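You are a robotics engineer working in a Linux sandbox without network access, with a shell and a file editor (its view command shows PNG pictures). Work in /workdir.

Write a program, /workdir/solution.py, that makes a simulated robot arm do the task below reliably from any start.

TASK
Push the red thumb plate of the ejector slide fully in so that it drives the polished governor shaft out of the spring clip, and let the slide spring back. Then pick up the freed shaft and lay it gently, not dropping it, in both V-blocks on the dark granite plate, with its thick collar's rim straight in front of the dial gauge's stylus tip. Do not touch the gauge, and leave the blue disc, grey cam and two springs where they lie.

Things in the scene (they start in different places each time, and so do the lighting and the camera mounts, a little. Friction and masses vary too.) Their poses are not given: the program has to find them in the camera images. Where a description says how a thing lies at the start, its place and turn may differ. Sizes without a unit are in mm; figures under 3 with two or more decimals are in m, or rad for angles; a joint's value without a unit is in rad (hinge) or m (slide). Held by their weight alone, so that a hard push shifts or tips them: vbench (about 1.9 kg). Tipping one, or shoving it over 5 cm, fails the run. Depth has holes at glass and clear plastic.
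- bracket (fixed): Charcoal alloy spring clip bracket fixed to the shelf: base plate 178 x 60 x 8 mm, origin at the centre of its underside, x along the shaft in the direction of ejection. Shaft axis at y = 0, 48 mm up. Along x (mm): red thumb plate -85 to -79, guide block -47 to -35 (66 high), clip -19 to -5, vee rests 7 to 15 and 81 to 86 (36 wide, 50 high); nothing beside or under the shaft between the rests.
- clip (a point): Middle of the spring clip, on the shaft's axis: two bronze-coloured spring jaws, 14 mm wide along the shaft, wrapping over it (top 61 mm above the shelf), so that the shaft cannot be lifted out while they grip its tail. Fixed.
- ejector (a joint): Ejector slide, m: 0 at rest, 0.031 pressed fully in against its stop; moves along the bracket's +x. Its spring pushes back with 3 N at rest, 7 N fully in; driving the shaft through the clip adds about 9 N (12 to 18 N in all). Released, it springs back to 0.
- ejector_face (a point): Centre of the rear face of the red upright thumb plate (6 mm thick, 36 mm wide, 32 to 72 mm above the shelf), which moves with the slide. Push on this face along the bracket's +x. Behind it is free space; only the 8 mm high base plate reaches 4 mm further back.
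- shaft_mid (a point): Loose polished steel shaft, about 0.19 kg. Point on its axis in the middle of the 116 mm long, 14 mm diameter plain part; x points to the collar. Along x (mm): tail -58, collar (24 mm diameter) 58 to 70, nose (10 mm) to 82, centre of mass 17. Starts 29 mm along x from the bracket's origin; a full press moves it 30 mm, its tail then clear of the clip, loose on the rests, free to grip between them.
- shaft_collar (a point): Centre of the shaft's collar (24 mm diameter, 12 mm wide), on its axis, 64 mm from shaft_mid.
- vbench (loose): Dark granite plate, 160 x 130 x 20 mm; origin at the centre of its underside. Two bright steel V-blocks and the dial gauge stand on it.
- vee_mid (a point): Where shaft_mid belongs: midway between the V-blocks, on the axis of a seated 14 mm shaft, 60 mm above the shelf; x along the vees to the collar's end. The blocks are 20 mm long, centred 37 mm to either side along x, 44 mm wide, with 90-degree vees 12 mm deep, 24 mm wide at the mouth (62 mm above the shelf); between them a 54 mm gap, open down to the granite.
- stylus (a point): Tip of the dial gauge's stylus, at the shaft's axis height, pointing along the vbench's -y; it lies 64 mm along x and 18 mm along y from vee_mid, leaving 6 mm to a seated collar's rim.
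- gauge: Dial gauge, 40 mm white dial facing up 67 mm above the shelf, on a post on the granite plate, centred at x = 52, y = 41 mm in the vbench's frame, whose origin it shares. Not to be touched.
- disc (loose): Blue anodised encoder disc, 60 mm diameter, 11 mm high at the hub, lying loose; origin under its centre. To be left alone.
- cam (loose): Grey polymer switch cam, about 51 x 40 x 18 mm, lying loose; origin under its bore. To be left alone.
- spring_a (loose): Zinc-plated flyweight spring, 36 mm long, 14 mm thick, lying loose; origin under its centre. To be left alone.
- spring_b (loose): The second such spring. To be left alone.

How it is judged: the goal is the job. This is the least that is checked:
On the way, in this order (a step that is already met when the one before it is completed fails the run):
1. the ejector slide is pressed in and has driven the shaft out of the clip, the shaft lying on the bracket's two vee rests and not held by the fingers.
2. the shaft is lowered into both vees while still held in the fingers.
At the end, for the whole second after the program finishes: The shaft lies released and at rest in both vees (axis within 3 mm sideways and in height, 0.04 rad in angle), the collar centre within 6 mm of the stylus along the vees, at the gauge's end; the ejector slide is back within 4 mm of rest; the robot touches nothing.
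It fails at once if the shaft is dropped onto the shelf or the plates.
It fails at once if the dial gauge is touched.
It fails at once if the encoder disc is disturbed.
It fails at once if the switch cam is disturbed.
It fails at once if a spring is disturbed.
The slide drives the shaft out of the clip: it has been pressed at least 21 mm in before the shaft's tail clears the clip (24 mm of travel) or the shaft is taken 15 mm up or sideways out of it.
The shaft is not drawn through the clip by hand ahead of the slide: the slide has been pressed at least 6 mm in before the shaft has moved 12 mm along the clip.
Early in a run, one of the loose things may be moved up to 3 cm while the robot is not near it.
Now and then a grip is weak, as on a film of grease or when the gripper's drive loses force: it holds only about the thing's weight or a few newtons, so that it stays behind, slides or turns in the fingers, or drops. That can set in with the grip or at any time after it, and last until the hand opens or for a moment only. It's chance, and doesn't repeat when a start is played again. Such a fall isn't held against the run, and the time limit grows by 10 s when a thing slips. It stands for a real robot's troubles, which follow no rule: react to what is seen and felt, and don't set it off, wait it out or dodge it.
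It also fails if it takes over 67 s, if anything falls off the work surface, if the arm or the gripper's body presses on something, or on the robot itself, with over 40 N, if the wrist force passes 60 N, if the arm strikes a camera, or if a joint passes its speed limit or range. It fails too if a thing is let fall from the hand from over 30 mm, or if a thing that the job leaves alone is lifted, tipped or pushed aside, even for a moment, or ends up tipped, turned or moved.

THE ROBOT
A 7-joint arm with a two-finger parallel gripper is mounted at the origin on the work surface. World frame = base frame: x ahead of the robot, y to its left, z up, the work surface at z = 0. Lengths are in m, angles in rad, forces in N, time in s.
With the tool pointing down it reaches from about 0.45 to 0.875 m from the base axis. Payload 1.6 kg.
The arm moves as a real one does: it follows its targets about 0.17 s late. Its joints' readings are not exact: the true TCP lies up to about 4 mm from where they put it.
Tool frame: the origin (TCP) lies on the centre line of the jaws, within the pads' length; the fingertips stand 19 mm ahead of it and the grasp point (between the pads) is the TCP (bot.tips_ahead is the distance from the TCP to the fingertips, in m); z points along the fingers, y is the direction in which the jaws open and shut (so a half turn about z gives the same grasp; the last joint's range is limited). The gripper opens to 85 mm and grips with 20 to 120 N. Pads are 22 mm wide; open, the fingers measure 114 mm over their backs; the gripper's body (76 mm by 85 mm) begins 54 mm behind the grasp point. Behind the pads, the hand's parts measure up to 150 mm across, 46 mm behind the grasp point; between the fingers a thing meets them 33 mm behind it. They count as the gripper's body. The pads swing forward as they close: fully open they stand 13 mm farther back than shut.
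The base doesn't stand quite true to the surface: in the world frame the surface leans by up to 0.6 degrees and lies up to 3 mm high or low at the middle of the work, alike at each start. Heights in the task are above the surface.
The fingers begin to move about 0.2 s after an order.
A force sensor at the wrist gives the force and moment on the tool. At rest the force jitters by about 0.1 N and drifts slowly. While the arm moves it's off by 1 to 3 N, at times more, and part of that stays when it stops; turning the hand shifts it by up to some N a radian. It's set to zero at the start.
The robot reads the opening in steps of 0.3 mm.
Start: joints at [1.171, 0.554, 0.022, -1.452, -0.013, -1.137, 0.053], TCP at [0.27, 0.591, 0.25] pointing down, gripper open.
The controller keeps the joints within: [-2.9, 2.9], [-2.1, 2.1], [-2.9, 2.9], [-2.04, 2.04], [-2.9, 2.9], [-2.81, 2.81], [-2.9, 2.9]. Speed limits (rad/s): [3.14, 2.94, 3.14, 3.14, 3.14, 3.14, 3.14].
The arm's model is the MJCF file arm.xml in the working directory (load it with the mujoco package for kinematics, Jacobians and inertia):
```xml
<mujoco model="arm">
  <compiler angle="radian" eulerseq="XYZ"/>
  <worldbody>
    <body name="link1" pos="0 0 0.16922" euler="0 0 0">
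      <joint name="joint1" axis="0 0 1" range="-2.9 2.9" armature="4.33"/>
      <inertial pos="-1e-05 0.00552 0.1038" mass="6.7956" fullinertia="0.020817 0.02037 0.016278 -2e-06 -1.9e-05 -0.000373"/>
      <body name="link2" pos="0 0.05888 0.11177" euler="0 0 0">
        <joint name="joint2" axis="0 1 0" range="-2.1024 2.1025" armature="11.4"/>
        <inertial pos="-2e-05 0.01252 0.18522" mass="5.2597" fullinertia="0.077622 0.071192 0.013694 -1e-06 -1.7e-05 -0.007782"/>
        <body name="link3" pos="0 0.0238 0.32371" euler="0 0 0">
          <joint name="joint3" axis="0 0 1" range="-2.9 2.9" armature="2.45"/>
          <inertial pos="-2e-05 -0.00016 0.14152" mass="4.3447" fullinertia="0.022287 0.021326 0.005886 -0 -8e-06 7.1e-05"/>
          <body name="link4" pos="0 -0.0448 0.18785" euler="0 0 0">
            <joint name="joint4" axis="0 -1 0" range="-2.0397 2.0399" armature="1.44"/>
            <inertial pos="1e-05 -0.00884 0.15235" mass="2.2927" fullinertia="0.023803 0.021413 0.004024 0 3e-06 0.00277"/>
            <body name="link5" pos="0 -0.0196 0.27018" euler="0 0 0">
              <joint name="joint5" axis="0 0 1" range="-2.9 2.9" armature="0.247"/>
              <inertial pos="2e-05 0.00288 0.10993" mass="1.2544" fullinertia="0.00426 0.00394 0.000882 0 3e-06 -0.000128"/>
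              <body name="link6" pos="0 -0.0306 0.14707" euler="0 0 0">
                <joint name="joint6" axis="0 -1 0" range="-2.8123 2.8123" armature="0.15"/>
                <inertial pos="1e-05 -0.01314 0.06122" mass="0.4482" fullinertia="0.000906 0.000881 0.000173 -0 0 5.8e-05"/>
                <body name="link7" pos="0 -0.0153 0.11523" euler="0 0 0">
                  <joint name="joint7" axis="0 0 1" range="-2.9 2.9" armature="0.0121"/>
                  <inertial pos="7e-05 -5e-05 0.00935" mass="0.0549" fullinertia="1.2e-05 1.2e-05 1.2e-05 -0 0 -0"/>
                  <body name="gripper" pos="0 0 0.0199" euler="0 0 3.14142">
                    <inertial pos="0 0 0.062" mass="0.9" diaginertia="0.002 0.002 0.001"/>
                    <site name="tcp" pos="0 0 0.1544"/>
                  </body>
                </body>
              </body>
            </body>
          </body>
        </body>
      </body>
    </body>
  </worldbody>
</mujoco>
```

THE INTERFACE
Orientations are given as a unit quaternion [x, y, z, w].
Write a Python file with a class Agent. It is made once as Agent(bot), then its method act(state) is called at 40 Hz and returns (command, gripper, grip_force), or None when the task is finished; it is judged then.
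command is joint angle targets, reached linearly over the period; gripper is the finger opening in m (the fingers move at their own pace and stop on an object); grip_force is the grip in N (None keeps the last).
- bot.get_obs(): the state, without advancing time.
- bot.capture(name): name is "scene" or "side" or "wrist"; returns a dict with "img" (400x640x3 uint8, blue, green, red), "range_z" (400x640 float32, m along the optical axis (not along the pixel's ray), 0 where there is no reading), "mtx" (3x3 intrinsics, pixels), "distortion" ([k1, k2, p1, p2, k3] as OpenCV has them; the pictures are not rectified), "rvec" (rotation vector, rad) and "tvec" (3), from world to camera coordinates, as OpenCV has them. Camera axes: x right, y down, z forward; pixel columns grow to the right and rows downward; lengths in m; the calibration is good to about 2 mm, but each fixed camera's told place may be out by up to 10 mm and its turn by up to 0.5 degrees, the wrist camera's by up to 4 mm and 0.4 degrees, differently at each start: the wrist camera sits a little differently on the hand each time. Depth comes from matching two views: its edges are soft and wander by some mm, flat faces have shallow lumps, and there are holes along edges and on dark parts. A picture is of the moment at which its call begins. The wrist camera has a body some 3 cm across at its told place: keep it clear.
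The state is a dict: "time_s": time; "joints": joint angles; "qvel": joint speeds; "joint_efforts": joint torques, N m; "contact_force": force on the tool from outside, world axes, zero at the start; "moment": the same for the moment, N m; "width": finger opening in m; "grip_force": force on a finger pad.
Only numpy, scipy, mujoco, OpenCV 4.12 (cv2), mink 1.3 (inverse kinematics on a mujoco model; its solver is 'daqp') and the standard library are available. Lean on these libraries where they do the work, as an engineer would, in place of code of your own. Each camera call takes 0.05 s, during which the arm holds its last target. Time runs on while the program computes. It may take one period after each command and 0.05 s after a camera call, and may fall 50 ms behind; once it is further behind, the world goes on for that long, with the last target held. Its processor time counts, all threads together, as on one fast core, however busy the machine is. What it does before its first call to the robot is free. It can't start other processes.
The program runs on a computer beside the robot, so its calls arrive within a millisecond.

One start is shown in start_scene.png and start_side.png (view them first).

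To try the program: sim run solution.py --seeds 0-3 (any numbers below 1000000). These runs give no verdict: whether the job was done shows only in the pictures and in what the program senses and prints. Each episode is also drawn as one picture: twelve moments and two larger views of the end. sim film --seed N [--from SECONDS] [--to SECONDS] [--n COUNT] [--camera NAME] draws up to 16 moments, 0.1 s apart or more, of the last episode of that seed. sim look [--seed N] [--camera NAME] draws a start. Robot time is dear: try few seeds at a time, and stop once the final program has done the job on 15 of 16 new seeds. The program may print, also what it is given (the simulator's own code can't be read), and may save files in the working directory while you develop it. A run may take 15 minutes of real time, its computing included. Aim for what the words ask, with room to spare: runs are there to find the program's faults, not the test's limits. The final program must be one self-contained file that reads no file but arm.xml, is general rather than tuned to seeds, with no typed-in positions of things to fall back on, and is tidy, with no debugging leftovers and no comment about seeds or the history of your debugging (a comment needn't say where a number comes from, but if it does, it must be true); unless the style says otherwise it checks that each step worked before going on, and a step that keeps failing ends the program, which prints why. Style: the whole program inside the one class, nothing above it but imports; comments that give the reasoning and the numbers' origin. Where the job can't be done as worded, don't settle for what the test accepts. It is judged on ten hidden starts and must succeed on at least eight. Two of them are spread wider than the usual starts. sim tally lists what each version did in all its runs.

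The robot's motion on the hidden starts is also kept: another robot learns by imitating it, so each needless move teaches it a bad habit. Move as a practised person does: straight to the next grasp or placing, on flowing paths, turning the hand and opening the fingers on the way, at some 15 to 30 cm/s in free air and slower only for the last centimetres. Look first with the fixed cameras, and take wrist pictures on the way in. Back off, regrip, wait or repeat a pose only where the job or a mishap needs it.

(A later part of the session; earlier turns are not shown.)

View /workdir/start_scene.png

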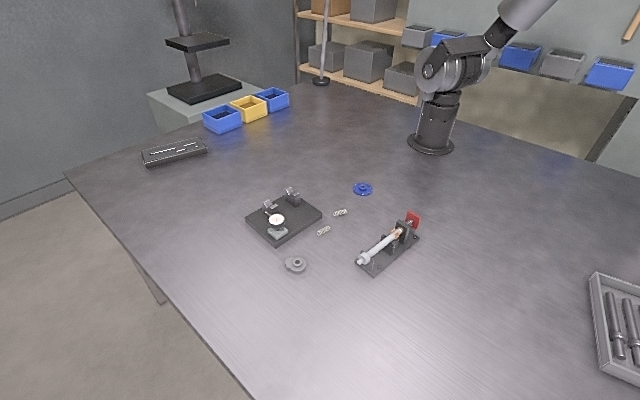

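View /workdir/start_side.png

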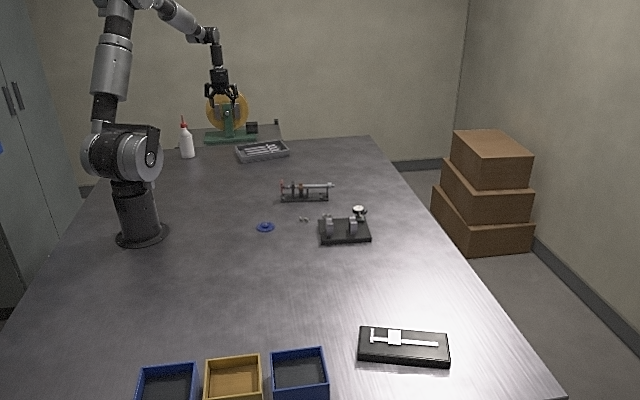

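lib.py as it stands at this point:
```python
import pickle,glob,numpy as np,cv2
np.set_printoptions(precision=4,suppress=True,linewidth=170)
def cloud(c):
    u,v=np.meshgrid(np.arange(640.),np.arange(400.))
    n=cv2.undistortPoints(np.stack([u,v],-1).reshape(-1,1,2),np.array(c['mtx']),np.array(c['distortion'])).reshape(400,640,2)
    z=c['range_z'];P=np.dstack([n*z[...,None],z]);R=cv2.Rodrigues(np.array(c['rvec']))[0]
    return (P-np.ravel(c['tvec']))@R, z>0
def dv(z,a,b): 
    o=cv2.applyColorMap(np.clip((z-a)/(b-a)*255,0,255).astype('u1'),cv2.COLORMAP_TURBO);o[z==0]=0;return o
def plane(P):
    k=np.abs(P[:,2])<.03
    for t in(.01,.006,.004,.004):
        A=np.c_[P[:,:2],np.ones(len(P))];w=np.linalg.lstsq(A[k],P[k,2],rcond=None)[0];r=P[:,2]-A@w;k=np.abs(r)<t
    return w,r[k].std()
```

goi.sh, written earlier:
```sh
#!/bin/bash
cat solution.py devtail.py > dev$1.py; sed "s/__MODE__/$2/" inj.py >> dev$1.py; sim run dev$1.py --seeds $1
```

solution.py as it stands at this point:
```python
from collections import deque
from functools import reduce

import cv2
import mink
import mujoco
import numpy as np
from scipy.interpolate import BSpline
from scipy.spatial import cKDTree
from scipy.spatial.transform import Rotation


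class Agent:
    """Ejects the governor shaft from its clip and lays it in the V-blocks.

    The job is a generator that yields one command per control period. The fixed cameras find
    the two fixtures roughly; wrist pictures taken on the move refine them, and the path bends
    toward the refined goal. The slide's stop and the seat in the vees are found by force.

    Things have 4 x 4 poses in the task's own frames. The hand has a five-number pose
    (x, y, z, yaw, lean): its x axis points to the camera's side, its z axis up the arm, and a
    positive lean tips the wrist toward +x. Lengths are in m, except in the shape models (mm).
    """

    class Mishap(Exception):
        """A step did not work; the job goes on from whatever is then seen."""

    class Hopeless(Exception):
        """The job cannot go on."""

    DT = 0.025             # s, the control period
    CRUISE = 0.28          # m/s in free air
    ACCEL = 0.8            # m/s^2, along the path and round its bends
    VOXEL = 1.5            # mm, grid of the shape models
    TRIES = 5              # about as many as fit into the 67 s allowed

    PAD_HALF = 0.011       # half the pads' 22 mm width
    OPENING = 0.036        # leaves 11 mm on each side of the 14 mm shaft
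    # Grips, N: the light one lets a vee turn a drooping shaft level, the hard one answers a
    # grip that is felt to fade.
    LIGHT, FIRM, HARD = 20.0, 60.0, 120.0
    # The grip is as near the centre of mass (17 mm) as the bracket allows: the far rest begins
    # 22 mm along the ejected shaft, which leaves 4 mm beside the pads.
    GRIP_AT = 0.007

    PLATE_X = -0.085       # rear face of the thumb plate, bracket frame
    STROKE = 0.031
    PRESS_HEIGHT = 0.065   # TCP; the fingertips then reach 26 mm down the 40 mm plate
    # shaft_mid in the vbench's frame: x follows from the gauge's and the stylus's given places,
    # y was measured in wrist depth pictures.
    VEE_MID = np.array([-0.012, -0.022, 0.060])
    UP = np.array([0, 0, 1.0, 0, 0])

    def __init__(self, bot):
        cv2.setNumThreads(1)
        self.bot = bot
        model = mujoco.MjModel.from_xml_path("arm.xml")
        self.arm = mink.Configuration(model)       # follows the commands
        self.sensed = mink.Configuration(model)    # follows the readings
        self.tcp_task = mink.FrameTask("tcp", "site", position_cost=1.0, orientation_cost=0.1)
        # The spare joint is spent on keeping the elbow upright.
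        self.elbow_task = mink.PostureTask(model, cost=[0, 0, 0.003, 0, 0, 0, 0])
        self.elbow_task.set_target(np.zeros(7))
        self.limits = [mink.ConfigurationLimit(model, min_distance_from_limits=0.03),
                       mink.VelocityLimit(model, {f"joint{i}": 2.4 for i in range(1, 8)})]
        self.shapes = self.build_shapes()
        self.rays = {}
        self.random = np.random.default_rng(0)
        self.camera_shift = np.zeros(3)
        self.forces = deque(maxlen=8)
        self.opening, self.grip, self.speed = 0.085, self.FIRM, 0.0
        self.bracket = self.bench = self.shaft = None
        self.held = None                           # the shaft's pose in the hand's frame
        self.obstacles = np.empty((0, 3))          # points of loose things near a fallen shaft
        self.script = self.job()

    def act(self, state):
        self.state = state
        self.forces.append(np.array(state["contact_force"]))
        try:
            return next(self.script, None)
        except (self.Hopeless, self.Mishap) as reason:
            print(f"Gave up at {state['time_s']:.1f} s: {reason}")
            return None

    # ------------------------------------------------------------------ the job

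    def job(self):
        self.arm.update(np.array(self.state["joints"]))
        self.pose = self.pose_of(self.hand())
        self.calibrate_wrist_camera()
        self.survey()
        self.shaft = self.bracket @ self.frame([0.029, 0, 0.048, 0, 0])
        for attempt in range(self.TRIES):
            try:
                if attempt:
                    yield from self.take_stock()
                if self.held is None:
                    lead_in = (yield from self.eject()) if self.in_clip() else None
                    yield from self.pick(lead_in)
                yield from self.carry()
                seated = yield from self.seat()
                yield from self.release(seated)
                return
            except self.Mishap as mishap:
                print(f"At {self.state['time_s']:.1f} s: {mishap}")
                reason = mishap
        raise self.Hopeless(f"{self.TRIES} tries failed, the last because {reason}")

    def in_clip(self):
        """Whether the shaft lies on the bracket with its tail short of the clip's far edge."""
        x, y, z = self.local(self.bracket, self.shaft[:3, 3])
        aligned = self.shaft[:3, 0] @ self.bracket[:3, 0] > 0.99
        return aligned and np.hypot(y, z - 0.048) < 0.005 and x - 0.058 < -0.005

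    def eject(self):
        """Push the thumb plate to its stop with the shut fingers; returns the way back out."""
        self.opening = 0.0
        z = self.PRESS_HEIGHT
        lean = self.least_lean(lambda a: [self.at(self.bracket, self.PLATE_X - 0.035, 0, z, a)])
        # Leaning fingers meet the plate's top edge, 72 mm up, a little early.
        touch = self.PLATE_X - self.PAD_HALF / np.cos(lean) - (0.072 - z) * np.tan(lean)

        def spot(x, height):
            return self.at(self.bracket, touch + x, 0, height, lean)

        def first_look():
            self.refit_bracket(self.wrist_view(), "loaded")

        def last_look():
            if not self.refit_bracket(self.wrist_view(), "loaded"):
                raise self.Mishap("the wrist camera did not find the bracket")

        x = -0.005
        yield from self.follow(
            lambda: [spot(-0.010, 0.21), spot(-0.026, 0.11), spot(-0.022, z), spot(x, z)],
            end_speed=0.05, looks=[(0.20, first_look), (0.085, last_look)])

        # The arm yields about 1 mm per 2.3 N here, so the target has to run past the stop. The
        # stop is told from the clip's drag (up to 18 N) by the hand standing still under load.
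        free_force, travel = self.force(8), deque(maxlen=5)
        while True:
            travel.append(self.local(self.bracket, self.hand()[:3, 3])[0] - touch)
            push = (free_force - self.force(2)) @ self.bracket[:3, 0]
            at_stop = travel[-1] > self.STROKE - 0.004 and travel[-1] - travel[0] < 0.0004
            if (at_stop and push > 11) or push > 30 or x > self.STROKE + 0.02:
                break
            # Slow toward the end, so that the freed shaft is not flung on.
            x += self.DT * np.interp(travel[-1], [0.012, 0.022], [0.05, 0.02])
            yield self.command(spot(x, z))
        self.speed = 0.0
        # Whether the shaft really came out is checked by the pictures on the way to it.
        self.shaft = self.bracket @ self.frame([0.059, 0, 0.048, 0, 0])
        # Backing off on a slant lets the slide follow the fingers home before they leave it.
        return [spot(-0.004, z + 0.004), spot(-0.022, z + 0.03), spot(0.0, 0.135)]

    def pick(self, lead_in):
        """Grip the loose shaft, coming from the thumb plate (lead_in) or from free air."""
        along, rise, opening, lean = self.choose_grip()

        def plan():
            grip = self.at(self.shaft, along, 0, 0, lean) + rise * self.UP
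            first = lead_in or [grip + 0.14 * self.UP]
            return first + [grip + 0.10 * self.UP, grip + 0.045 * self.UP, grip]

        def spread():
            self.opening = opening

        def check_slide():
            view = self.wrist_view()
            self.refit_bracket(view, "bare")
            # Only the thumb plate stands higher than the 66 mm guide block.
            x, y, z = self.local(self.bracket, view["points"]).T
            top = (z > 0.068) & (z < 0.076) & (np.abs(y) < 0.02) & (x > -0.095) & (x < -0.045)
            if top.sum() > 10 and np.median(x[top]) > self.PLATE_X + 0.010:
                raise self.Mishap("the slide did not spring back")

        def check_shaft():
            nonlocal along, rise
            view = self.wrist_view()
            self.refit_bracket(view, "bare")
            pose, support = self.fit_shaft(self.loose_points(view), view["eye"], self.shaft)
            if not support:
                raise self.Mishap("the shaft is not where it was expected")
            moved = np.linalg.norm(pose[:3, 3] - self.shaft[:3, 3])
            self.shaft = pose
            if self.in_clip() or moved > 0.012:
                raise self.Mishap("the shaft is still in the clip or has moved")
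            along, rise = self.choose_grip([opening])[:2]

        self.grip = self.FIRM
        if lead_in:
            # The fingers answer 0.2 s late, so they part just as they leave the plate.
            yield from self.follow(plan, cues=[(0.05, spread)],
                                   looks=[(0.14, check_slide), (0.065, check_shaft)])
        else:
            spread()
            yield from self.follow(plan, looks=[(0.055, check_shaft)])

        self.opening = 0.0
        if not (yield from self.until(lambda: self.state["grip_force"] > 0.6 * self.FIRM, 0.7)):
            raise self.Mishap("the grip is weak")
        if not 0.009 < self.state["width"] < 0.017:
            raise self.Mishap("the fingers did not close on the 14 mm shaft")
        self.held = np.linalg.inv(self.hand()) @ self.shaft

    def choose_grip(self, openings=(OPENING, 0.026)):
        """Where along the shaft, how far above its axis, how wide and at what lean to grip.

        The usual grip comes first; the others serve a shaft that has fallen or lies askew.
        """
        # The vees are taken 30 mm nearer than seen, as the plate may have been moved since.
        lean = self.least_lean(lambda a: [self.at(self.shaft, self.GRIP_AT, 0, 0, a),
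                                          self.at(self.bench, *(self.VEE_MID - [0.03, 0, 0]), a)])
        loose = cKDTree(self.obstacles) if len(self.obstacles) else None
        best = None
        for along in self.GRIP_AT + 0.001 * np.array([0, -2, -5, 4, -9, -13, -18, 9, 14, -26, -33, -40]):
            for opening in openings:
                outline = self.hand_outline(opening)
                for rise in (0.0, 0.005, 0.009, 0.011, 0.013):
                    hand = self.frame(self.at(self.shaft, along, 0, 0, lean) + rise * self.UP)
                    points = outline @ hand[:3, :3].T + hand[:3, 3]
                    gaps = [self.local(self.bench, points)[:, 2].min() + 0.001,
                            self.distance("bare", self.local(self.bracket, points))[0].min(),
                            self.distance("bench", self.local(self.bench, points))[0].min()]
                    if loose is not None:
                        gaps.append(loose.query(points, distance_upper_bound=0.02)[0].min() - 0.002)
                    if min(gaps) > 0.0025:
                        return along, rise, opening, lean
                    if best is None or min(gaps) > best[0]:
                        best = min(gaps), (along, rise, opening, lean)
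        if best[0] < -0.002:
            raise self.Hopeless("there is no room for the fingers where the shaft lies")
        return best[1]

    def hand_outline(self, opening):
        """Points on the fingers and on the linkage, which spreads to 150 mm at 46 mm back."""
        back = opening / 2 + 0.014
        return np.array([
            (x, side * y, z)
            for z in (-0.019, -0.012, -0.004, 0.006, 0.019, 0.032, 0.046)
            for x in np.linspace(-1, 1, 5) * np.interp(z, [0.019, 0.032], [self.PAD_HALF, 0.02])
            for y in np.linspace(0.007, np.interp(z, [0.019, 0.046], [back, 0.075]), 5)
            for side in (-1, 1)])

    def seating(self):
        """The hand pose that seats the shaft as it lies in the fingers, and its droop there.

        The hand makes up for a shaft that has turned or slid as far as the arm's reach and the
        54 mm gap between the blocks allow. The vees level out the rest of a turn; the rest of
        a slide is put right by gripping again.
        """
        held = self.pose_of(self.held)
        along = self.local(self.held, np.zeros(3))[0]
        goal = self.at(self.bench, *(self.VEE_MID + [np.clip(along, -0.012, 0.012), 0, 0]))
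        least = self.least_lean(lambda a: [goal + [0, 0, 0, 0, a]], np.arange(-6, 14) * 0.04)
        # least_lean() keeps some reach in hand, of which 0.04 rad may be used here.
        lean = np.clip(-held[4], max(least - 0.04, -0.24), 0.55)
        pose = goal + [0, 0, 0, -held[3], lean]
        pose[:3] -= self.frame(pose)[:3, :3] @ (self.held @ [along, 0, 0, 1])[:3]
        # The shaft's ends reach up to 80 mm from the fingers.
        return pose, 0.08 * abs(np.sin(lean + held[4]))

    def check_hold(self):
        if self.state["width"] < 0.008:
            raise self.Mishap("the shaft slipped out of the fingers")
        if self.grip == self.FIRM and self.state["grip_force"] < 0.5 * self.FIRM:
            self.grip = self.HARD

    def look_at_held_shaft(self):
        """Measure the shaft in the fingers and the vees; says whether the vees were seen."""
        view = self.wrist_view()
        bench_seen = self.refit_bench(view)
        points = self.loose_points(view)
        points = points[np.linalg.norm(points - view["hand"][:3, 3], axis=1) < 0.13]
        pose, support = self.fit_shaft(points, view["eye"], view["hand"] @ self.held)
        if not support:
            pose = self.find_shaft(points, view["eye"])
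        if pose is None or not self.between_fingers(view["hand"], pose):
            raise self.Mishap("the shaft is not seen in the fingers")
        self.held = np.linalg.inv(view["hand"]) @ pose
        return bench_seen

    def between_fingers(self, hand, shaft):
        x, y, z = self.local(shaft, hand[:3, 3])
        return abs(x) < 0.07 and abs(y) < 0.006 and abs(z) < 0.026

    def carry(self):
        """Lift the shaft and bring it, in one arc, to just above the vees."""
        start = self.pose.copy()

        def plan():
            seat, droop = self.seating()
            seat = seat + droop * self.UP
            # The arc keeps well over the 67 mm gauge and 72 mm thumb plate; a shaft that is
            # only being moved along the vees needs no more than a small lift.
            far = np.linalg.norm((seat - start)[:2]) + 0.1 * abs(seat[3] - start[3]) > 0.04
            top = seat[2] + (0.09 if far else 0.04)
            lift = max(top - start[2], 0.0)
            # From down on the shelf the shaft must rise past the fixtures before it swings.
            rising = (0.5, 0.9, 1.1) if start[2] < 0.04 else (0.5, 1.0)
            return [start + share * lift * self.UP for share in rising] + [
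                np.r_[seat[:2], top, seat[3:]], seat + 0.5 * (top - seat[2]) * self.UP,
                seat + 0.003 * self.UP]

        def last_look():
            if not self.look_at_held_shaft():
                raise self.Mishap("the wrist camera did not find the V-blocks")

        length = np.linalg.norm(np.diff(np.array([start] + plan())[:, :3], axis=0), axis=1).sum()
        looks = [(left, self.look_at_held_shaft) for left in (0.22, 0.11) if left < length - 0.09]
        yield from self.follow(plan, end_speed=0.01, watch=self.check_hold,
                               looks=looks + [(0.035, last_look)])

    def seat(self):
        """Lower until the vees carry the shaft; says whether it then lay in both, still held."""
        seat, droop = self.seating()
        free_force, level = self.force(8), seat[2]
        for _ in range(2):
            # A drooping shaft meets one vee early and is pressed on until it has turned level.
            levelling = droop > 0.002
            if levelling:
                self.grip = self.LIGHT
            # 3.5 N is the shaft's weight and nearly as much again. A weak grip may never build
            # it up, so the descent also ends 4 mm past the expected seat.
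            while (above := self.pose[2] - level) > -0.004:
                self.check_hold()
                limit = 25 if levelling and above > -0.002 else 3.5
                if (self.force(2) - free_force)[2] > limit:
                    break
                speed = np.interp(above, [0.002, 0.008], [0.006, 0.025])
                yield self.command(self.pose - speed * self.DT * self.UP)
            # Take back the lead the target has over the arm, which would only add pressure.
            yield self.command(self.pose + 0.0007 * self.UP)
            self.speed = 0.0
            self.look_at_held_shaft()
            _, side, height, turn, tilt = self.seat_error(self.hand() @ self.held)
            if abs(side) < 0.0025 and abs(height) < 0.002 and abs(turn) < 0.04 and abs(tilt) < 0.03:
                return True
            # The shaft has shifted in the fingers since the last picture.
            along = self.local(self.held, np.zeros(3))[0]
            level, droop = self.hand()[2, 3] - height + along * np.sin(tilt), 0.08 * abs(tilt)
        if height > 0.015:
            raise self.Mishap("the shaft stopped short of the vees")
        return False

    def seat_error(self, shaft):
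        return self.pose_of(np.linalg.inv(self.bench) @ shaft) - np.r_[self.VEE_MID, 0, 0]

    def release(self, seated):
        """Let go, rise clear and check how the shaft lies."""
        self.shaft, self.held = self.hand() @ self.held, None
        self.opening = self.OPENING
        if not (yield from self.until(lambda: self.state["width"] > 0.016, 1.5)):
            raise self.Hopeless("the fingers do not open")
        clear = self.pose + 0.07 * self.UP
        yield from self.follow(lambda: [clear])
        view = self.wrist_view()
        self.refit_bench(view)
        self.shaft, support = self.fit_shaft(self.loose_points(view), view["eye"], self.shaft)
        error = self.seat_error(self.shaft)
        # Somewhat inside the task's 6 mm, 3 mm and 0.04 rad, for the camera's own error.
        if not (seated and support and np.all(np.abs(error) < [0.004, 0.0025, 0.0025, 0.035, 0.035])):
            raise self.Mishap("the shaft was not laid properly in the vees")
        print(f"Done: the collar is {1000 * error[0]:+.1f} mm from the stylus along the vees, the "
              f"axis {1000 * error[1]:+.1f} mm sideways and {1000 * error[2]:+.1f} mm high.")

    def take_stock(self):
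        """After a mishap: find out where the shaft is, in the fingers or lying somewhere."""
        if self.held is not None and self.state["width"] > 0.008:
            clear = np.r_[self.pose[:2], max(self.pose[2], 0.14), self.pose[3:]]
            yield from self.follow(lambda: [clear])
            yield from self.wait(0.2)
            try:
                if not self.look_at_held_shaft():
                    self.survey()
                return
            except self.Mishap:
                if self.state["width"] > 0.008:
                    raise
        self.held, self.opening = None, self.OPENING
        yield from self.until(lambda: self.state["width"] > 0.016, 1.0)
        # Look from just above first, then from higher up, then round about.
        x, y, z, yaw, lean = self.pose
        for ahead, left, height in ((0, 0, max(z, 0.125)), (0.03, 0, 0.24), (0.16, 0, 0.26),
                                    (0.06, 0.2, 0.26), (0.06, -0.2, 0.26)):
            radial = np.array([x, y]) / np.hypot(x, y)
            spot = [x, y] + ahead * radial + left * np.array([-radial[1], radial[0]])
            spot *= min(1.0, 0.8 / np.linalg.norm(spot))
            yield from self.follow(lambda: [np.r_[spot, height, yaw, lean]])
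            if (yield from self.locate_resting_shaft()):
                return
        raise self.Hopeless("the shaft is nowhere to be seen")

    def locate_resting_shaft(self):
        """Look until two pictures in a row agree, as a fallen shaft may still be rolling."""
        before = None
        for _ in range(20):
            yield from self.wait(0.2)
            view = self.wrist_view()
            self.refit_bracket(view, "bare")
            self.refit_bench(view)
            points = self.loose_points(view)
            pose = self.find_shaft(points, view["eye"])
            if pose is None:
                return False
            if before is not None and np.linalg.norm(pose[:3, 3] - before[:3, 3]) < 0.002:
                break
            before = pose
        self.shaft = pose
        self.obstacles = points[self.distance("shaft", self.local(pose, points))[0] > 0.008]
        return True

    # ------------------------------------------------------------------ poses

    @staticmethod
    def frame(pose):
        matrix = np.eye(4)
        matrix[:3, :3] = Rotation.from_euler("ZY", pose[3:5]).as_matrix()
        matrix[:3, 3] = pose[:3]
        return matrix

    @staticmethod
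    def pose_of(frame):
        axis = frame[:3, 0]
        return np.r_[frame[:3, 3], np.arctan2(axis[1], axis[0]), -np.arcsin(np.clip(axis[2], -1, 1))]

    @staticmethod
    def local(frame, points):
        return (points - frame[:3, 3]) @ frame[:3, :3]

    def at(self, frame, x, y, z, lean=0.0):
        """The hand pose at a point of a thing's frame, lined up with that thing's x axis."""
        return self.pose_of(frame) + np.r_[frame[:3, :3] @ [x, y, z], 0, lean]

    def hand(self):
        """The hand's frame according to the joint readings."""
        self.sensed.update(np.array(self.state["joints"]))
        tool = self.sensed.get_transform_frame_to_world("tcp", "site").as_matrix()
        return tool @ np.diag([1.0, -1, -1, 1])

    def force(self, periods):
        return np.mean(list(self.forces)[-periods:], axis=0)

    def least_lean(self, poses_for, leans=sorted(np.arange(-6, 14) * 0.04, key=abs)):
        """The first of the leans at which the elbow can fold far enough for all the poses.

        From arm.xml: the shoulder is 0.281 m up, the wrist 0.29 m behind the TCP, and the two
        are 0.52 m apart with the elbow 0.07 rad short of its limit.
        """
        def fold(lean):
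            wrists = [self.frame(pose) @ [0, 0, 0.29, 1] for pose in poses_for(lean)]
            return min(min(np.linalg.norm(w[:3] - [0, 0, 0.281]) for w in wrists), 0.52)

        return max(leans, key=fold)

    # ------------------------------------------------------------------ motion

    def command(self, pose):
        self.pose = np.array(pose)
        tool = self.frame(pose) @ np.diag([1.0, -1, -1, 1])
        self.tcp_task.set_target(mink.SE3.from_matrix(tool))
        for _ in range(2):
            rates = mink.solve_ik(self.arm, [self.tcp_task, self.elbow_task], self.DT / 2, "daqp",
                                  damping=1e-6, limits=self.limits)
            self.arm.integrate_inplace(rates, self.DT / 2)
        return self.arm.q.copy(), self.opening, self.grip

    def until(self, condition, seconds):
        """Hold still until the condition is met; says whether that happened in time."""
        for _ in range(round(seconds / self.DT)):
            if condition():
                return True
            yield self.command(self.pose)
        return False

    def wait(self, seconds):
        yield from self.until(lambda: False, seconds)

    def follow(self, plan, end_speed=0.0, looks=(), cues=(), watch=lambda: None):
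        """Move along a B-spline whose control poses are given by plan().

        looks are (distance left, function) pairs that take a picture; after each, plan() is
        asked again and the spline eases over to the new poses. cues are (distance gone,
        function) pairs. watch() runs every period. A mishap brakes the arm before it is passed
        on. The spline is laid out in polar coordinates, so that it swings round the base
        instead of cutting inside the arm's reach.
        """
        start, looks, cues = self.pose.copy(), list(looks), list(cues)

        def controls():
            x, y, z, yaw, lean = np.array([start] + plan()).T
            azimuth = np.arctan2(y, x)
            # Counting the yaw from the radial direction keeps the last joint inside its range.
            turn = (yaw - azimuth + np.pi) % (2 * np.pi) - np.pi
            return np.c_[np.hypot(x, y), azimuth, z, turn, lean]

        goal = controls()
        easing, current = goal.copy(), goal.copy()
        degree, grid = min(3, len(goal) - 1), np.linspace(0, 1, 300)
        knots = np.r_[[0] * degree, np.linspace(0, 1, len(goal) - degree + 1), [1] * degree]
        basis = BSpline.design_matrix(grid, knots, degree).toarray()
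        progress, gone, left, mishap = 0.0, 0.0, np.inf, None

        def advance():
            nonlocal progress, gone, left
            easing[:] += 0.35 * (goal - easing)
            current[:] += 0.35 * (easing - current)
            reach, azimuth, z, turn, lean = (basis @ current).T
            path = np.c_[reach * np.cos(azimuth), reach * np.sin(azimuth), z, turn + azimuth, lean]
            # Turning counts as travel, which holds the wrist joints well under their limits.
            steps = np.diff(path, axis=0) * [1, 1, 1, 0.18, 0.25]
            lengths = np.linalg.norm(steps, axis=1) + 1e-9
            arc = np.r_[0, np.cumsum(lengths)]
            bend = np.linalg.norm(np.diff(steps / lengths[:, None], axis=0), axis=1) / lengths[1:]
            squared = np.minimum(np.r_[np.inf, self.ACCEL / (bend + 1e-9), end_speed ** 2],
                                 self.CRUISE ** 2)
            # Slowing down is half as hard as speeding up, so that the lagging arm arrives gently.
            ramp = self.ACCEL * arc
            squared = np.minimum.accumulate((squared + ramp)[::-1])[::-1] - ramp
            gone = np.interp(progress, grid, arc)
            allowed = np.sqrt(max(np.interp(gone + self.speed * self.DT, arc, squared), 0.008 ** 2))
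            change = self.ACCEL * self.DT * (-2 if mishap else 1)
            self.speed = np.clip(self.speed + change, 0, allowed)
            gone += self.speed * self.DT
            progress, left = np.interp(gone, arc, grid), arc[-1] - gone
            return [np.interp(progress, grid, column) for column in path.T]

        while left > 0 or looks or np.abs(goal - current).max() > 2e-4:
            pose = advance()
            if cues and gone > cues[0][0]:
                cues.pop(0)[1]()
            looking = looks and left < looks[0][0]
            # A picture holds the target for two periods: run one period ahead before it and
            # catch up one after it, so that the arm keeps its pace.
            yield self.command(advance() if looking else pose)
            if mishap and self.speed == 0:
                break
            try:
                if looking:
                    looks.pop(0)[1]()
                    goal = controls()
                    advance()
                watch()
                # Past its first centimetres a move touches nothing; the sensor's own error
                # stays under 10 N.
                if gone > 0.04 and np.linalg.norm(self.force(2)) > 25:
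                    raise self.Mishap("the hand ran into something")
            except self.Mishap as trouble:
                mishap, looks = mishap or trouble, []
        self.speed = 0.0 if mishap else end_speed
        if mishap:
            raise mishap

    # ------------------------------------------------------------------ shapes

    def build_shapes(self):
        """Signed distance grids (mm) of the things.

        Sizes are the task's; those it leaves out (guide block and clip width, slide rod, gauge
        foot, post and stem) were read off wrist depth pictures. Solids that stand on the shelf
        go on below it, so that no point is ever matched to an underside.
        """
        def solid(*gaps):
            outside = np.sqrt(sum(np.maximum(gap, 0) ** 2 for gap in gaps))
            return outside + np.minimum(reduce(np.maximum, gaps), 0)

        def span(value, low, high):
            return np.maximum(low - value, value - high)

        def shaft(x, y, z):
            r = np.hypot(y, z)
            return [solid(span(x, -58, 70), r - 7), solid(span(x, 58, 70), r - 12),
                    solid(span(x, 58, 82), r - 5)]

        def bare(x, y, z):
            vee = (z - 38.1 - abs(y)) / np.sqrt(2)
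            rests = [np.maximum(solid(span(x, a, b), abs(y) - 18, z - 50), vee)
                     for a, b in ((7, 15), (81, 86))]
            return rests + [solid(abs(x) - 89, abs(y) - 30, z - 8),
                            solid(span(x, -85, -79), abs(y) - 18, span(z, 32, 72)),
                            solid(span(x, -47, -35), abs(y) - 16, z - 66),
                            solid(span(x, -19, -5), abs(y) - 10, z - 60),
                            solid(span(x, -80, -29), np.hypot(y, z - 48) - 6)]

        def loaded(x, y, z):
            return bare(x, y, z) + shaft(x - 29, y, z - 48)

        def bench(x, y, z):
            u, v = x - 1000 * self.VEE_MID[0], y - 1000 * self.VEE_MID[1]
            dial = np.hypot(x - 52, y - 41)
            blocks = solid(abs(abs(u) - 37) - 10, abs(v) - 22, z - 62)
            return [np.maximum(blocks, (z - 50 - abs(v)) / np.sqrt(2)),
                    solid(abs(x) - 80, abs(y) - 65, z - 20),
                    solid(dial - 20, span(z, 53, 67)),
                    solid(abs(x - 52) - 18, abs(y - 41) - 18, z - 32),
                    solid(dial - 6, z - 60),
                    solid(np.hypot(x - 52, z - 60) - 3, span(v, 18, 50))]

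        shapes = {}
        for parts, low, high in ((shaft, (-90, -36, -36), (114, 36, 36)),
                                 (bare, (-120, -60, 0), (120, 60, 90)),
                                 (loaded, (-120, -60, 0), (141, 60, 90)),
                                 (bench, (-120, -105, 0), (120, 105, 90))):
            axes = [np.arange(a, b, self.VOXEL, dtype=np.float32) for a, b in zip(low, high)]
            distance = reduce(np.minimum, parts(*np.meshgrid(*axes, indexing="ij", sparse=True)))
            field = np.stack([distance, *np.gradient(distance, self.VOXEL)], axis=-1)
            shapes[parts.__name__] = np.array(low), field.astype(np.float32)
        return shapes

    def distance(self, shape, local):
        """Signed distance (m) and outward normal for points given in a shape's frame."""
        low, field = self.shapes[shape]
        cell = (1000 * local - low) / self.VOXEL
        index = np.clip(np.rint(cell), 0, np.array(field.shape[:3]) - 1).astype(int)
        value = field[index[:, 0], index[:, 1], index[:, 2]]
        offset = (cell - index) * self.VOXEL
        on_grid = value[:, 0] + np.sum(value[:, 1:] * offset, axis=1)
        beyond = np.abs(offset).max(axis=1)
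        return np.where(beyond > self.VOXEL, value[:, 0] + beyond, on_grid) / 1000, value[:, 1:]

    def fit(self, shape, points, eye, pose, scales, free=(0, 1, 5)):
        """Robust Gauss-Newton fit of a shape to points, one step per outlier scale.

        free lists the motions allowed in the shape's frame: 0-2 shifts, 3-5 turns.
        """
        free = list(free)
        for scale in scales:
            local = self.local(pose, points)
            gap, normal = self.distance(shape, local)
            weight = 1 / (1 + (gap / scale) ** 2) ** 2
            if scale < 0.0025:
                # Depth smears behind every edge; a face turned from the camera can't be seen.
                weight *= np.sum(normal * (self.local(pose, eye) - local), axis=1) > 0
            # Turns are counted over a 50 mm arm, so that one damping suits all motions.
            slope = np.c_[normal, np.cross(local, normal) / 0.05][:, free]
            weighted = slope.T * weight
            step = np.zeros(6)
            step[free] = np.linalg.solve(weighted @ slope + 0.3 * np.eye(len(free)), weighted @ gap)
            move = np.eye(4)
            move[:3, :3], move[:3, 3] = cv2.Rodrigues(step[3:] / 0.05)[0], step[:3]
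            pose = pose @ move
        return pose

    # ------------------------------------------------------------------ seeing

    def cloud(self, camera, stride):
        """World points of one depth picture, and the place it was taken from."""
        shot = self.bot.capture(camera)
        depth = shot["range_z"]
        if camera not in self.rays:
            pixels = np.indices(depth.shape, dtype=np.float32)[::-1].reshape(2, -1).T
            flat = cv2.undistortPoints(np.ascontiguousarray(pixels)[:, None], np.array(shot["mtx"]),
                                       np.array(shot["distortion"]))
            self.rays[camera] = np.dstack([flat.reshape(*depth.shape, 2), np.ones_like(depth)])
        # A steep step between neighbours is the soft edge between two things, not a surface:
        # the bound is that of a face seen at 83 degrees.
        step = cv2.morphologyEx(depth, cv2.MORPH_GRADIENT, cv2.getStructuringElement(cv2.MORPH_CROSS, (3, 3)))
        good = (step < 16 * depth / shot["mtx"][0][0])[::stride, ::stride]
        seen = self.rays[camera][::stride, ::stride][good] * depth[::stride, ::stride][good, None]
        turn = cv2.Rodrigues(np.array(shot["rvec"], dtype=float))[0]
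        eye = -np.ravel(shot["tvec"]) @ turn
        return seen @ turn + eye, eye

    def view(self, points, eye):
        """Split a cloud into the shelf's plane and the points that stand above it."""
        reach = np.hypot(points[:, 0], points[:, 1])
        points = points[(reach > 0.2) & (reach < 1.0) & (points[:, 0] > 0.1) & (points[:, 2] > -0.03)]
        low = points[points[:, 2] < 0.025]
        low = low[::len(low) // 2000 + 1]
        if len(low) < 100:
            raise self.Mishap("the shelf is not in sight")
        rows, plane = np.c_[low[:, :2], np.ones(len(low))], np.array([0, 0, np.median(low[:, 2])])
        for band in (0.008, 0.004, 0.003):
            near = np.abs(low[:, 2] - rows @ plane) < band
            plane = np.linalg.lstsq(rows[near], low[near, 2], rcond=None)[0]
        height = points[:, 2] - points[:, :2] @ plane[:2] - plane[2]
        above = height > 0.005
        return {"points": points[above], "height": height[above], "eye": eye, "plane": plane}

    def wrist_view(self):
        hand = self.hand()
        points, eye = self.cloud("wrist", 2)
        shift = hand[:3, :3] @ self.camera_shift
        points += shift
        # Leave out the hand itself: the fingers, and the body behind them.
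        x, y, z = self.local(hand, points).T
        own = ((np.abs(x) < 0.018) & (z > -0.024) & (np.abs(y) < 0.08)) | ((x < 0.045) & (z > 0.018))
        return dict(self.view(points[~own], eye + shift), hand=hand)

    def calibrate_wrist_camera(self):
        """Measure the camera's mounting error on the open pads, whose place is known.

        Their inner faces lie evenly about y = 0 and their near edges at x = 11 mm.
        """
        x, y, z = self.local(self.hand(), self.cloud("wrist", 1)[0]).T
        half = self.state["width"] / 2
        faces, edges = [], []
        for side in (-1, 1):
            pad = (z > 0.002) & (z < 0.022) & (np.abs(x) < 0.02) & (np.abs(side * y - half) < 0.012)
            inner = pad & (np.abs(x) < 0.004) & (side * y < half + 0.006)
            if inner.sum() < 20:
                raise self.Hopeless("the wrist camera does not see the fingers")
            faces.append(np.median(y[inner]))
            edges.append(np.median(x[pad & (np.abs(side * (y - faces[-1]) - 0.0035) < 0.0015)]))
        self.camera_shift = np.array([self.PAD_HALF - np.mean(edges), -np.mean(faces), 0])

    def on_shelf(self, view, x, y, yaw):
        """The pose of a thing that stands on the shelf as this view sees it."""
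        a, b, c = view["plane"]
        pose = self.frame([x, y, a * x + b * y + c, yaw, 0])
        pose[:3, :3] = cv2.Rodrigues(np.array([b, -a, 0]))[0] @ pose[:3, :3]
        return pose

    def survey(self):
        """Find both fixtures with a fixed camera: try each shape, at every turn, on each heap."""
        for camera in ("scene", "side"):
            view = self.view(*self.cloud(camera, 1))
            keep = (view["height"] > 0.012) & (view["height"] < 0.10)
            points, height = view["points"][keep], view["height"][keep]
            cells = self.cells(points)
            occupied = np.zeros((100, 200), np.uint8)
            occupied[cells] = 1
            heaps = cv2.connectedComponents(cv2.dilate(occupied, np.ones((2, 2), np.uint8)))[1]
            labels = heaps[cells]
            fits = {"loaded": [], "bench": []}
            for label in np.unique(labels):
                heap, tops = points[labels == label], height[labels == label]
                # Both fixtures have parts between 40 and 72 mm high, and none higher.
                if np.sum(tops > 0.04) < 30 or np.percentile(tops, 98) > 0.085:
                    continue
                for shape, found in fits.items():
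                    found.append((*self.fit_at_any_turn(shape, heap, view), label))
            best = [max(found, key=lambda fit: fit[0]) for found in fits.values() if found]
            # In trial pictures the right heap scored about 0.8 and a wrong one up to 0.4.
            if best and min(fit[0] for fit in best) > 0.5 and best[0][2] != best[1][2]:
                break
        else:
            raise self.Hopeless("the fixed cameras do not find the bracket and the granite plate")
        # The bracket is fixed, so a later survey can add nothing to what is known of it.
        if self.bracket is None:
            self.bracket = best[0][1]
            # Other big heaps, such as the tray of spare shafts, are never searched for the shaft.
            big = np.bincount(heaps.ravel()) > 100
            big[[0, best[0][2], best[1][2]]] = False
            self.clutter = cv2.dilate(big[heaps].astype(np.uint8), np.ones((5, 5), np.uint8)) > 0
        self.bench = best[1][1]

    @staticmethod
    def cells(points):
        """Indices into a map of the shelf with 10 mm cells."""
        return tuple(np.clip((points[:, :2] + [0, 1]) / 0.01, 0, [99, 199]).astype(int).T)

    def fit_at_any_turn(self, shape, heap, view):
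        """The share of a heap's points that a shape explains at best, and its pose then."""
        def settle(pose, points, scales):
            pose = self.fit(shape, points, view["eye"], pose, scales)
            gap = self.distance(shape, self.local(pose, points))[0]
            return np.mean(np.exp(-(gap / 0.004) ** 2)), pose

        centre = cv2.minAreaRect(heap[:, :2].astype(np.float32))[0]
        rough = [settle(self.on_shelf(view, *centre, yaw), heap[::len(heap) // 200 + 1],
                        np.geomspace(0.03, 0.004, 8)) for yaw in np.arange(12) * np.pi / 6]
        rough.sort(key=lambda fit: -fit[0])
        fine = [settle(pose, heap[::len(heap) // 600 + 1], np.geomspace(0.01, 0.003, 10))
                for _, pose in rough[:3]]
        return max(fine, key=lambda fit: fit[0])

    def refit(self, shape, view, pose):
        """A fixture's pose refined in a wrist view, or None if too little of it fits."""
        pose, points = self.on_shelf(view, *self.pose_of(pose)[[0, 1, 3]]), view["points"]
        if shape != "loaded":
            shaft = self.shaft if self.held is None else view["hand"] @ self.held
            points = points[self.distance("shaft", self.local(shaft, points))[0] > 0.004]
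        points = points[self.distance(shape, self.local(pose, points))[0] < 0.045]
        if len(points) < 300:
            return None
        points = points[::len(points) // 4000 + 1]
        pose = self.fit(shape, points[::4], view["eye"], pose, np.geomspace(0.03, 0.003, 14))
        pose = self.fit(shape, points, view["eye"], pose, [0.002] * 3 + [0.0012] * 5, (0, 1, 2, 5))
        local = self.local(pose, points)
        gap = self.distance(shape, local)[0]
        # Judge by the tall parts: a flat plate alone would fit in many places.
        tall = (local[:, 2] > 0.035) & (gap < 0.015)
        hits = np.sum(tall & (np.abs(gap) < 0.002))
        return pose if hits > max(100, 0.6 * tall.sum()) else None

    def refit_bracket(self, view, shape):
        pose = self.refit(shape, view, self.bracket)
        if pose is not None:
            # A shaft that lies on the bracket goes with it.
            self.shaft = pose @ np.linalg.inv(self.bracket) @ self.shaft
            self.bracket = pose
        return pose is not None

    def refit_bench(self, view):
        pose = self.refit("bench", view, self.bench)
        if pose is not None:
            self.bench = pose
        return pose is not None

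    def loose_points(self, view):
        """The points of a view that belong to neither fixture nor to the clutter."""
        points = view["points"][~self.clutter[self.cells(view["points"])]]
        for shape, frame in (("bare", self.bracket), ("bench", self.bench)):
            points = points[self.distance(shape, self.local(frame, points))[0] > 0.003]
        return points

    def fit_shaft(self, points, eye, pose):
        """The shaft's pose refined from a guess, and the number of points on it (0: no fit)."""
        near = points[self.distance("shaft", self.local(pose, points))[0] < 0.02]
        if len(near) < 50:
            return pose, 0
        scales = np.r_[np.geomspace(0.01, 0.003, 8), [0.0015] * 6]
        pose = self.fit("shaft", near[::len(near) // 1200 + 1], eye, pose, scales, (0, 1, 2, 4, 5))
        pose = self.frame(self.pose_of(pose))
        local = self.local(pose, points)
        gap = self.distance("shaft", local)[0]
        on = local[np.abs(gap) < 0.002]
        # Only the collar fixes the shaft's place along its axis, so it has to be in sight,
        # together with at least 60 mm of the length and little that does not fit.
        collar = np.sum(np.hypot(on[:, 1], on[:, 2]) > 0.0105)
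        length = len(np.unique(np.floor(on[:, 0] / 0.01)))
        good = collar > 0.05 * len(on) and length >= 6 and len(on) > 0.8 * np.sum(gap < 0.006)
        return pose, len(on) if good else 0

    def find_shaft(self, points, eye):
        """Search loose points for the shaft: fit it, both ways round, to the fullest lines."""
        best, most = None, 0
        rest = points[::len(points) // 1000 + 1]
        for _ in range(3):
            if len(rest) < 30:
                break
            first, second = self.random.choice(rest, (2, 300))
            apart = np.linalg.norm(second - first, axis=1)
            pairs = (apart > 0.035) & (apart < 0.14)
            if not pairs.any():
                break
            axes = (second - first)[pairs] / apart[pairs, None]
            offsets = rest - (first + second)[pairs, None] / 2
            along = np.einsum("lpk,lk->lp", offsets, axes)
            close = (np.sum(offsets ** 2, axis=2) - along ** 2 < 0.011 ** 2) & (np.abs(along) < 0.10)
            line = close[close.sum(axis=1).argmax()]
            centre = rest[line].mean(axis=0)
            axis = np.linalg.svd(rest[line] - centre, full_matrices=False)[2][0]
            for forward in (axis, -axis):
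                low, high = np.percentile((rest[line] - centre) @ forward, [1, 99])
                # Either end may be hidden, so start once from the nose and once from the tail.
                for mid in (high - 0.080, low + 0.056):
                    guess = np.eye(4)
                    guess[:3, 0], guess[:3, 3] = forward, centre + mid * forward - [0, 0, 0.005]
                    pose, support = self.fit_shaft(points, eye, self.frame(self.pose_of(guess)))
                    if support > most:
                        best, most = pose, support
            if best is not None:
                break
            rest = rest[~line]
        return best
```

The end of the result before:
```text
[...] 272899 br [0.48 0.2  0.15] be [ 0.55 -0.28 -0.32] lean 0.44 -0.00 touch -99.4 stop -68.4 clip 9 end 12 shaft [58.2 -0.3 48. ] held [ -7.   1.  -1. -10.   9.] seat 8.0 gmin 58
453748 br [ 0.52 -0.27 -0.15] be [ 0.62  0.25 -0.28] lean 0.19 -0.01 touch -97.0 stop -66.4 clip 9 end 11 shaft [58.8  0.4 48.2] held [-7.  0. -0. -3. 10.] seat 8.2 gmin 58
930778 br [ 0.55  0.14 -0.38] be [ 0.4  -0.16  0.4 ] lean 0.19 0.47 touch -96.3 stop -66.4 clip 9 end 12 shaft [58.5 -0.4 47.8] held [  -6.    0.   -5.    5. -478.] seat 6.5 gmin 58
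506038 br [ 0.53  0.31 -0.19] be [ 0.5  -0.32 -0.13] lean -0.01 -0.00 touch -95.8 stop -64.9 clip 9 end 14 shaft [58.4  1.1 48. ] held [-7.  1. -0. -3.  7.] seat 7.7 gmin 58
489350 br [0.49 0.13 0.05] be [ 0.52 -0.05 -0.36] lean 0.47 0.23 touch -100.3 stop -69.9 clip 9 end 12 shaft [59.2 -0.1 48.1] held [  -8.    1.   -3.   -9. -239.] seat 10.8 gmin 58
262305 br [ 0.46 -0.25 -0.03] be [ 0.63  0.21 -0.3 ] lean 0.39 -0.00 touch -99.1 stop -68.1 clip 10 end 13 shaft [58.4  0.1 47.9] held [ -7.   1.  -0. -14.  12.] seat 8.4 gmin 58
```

```bash
cd /workdir; cat > off5.py <<'E'
from lib import *
import time
src=open('solution.py').read()
class Bot:
    def capture(s,n):return s.d[n]
D=[pickle.load(open(f,'rb')) for f in sorted(glob.glob('data/r_*'))[2:]]
D=[d for d in D if len(d['caps'])==11]
for name,reps in [('base',[]),('fixz',[('(0, 1, 2, 5))','(0, 1, 5))')]),('nolow',[('        if len(points) < 300:','        points=points[self.local(pose,points)[:,2]>.024]\n        if len(points) < 300:')]),('s1',[('cloud("wrist", 2)','cloud("wrist", 1)'),('// 4000','// 12000')]),('novis',[('scale < 0.0025','scale < 0.0005')])]:
  s=src
  for x,y in reps:assert x in s;s=s.replace(x,y)
  g={};exec(s,g);b=Bot();a=g['Agent'](b);a.clutter=np.zeros((100,200),bool);E=[]
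  for d in D:
    a.camera_shift=d['shift'];L=d['log'][-1];a.bracket=L['br'];sh=L['sh'];e=[]
    for n,c,st in d['caps'][-5:]:
        l=[l for l in d['log'] if l['st']['time_s']==st['time_s']][0];a.held=l['held'];a.shaft=sh;a.state=st;b.d={n:c};a.bench=l['be'];v=a.wrist_view();ok=a.refit_bench(v)
        T=np.linalg.inv(a.bench)@sh;e+=[((T@[.064,0,0,1])[1]+.022)*1e3,a.seat_error(sh)[3]*1e3]
    E.append(e)
  E=np.array(E);print(name,'\n',E.mean(0).round(1),'\n',E.std(0).round(1),'\n',abs(E).max(0).round(1))
E
python3 off5.py
```

```text
base 
 [-0.6 -1.  -0.3 -0.8 -0.1 -3.5  0.2 -4.2  0.1 -0.3] 
 [1.2 4.  0.6 4.2 0.2 5.9 0.4 6.6 0.3 4.5] 
 [ 2.7 10.1  1.5  9.2  0.5 17.9  0.9 20.8  0.7 11.9]
fixz 
 [-0.6 -1.  -0.3 -0.6 -0.2 -2.1  0.2 -3.7  0.1  0.1] 
 [1.2 3.9 0.6 4.1 0.3 6.1 0.4 6.3 0.3 4.7] 
 [ 2.7 10.1  1.5  8.1  0.7 17.5  0.9 20.5  0.7 12.4]
nolow 
 [-0.5 -0.4 -0.2 -1.6 -0.1 -4.5  0.1 -3.   0.  -0.1] 
 [1.3 4.7 0.7 4.9 0.2 6.  0.4 4.8 0.2 5.2] 
 [ 2.7 11.8  1.5  8.7  0.5 15.2  0.8 12.2  0.5 11.7]
s1 
 [-0.5 -0.5 -0.3 -0.6 -0.2 -2.8  0.2 -3.6  0.1 -0.5] 
 [1.2 3.9 0.6 4.2 0.2 7.4 0.4 5.8 0.2 5.2] 
 [ 2.7  9.9  1.6 10.4  0.6 21.   0.9 15.5  0.5 14.8]
novis 
 [-0.6 -1.  -0.3 -0.6 -0.1 -1.6  0.2 -3.4  0.1  1.8] 
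 [1.2 3.9 0.7 3.8 0.2 4.5 0.4 4.9 0.3 6.3] 
 [ 2.8 10.1  1.5  6.1  0.5 12.9  0.8 15.8  0.7 13.6]
```

```bash
cd /workdir; python3 - <<'E'
s=open('solution.py').read()
def rep(a,b):
    global s
    assert s.count(a)==1,a;s=s.replace(a,b)
def between(a,b,new):
    global s
    i=s.index(a);j=s.index(b,i) if b else len(s);s=s[:i]+new+s[j:]
rep("from functools import reduce\n","from functools import reduce\nfrom itertools import product\n")
between("        best = None\n        for along in","        if best[0] < -0.002",'''        outlines = {opening: self.hand_outline(opening) for opening in openings}
        shifts = 0.001 * np.array([0, -2, -5, -9, -13, -18, -26, -33, -40, 4, 9, 14])
        # A rise of 13 mm still leaves 6 mm of pad below the shaft's axis.
        rises = (0.0, 0.005, 0.009, 0.011, 0.013)
        best = None
        for shift, rise, opening in sorted(product(shifts, rises, openings),
                                           key=lambda c: abs(c[0]) + 1.5 * c[1] - 0.3 * c[2]):
            along = self.GRIP_AT + shift
            hand = self.frame(self.at(self.shaft, along, 0, 0, lean) + rise * self.UP)
            points = outlines[opening] @ hand[:3, :3].T + hand[:3, 3]
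            # Brushing the shelf is harmless, nudging a loose thing is not.
            gaps = [self.local(self.bench, points)[:, 2].min() + 0.001,
                    self.distance("bare", self.local(self.bracket, points))[0].min(),
                    self.distance("bench", self.local(self.bench, points))[0].min()]
            if loose is not None:
                gaps.append(loose.query(points, distance_upper_bound=0.02)[0].min() - 0.002)
            if min(gaps) > 0.0025:
                return along, rise, opening, lean
            if best is None or min(gaps) > best[0]:
                best = min(gaps), (along, rise, opening, lean)
''')
rep("    UP = np","    # Leans to choose from; at 0.6 rad the gripper's body is still 23 mm above the grasp point.\n    LEANS = np.arange(-6, 16) * 0.04\n    UP = np")
rep("[goal + [0, 0, 0, 0, a]], np.arange(-6, 14) * 0.04)","[goal + [0, 0, 0, 0, a]], self.LEANS)")
rep("max(least - 0.04, -0.24), 0.55)","max(least - 0.04, self.LEANS[0]), self.LEANS[-1] + 0.03)")
rep("leans=sorted(np.arange(-6, 14) * 0.04, key=abs)","leans=tuple(sorted(LEANS, key=abs))")
open('solution.py','w').write(s)
E
python3 - <<'E'
from lib import *
for f in sorted(glob.glob('data/r_*'))[-12:]:
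    L=pickle.load(open(f,'rb'))['log'];t=np.array([l['st']['time_s'] for l in L]);d=np.diff(t);print([(round(t[i],2),round(d[i],3)) for i in np.where((d>.076)|((d>.026)&(d<.074)))[0]])
E
./goi.sh 32 "(0.6,0.95,0.014)" & ./goi.sh 33 "(0.5,9,0.01395)" & ./goi.sh 34 "(1.35,1.8,0.018)" & ./goi.sh 35 "(0.35,0.8,0.018)"; wait
```

```text
[(np.float64(0.0), np.float64(0.258))]
[(np.float64(0.0), np.float64(0.183))]
[(np.float64(0.0), np.float64(0.358))]
[(np.float64(0.0), np.float64(0.25))]
[(np.float64(0.0), np.float64(0.308))]
[(np.float64(0.0), np.float64(0.225))]
[(np.float64(0.0), np.float64(0.267))]
[(np.float64(0.0), np.float64(0.25))]
[(np.float64(0.0), np.float64(0.225))]
[(np.float64(0.0), np.float64(0.3))]
[(np.float64(0.0), np.float64(0.233))]
[(np.float64(0.0), np.float64(0.283))]
seed 33: ran (11.85 s, 0.12 s of it while the program computed)
  peaks (forces smoothed over 0.04 s; joint_speed as a share of its limit): {'wrist_N': 20.79, 'joint_speed': 0.19}
  printed:
    At 9.4 s: the shaft is not seen in the fingers
    At 9.7 s: the shaft is not seen in the fingers
    At 9.9 s: the shaft is not seen in the fingers
    At 10.2 s: the shaft is not seen in the fingers
    At 10.5 s: the shaft is not seen in the fingers
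    Gave up at 10.5 s: 5 tries failed, the last because the shaft is not seen in the fingers
    log 15535282950 t 10.5
seed 33 drawn, picture: /workdir/pics/film_37_33.png
1 run
seed 34: ran (16.97 s, 0.12 s of it while the program computed)
  peaks (forces smoothed over 0.04 s; joint_speed as a share of its limit): {'wrist_N': 15.91, 'joint_speed': 0.29}
  printed:
    At 8.7 s: the shaft is not seen in the fingers
    Done: the collar is -0.8 mm from the stylus along the vees, the axis +1.3 mm sideways and -0.4 mm high.
    log 15535525811 t 15.6
seed 34 drawn, picture: /workdir/pics/film_34_34.png
1 run
seed 32: ran (18.17 s, 0.12 s of it while the program computed)
  peaks (forces smoothed over 0.04 s; joint_speed as a share of its limit): {'wrist_N': 21.14, 'joint_speed': 0.27}
  printed:
    At 9.6 s: the shaft slipped out of the fingers
    Done: the collar is +0.5 mm from the stylus along the vees, the axis -0.1 mm sideways and -0.2 mm high.
    log 15535233714 t 16.8
seed 32 drawn, picture: /workdir/pics/film_36_32.png
1 run
seed 35: ran (24.02 s, 0.14 s of it while the program computed)
  peaks (forces smoothed over 0.04 s; joint_speed as a share of its limit): {'wrist_N': 18.63, 'joint_speed': 0.17}
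  printed:
    At 10.2 s: the shaft slipped out of the fingers
    At 17.6 s: the shaft was not laid properly in the vees
    Done: the collar is +1.1 mm from the stylus along the vees, the axis -0.1 mm sideways and -0.3 mm high.
    log 15535218188 t 22.7
seed 35 drawn, picture: /workdir/pics/film_35_35.png
1 run
```

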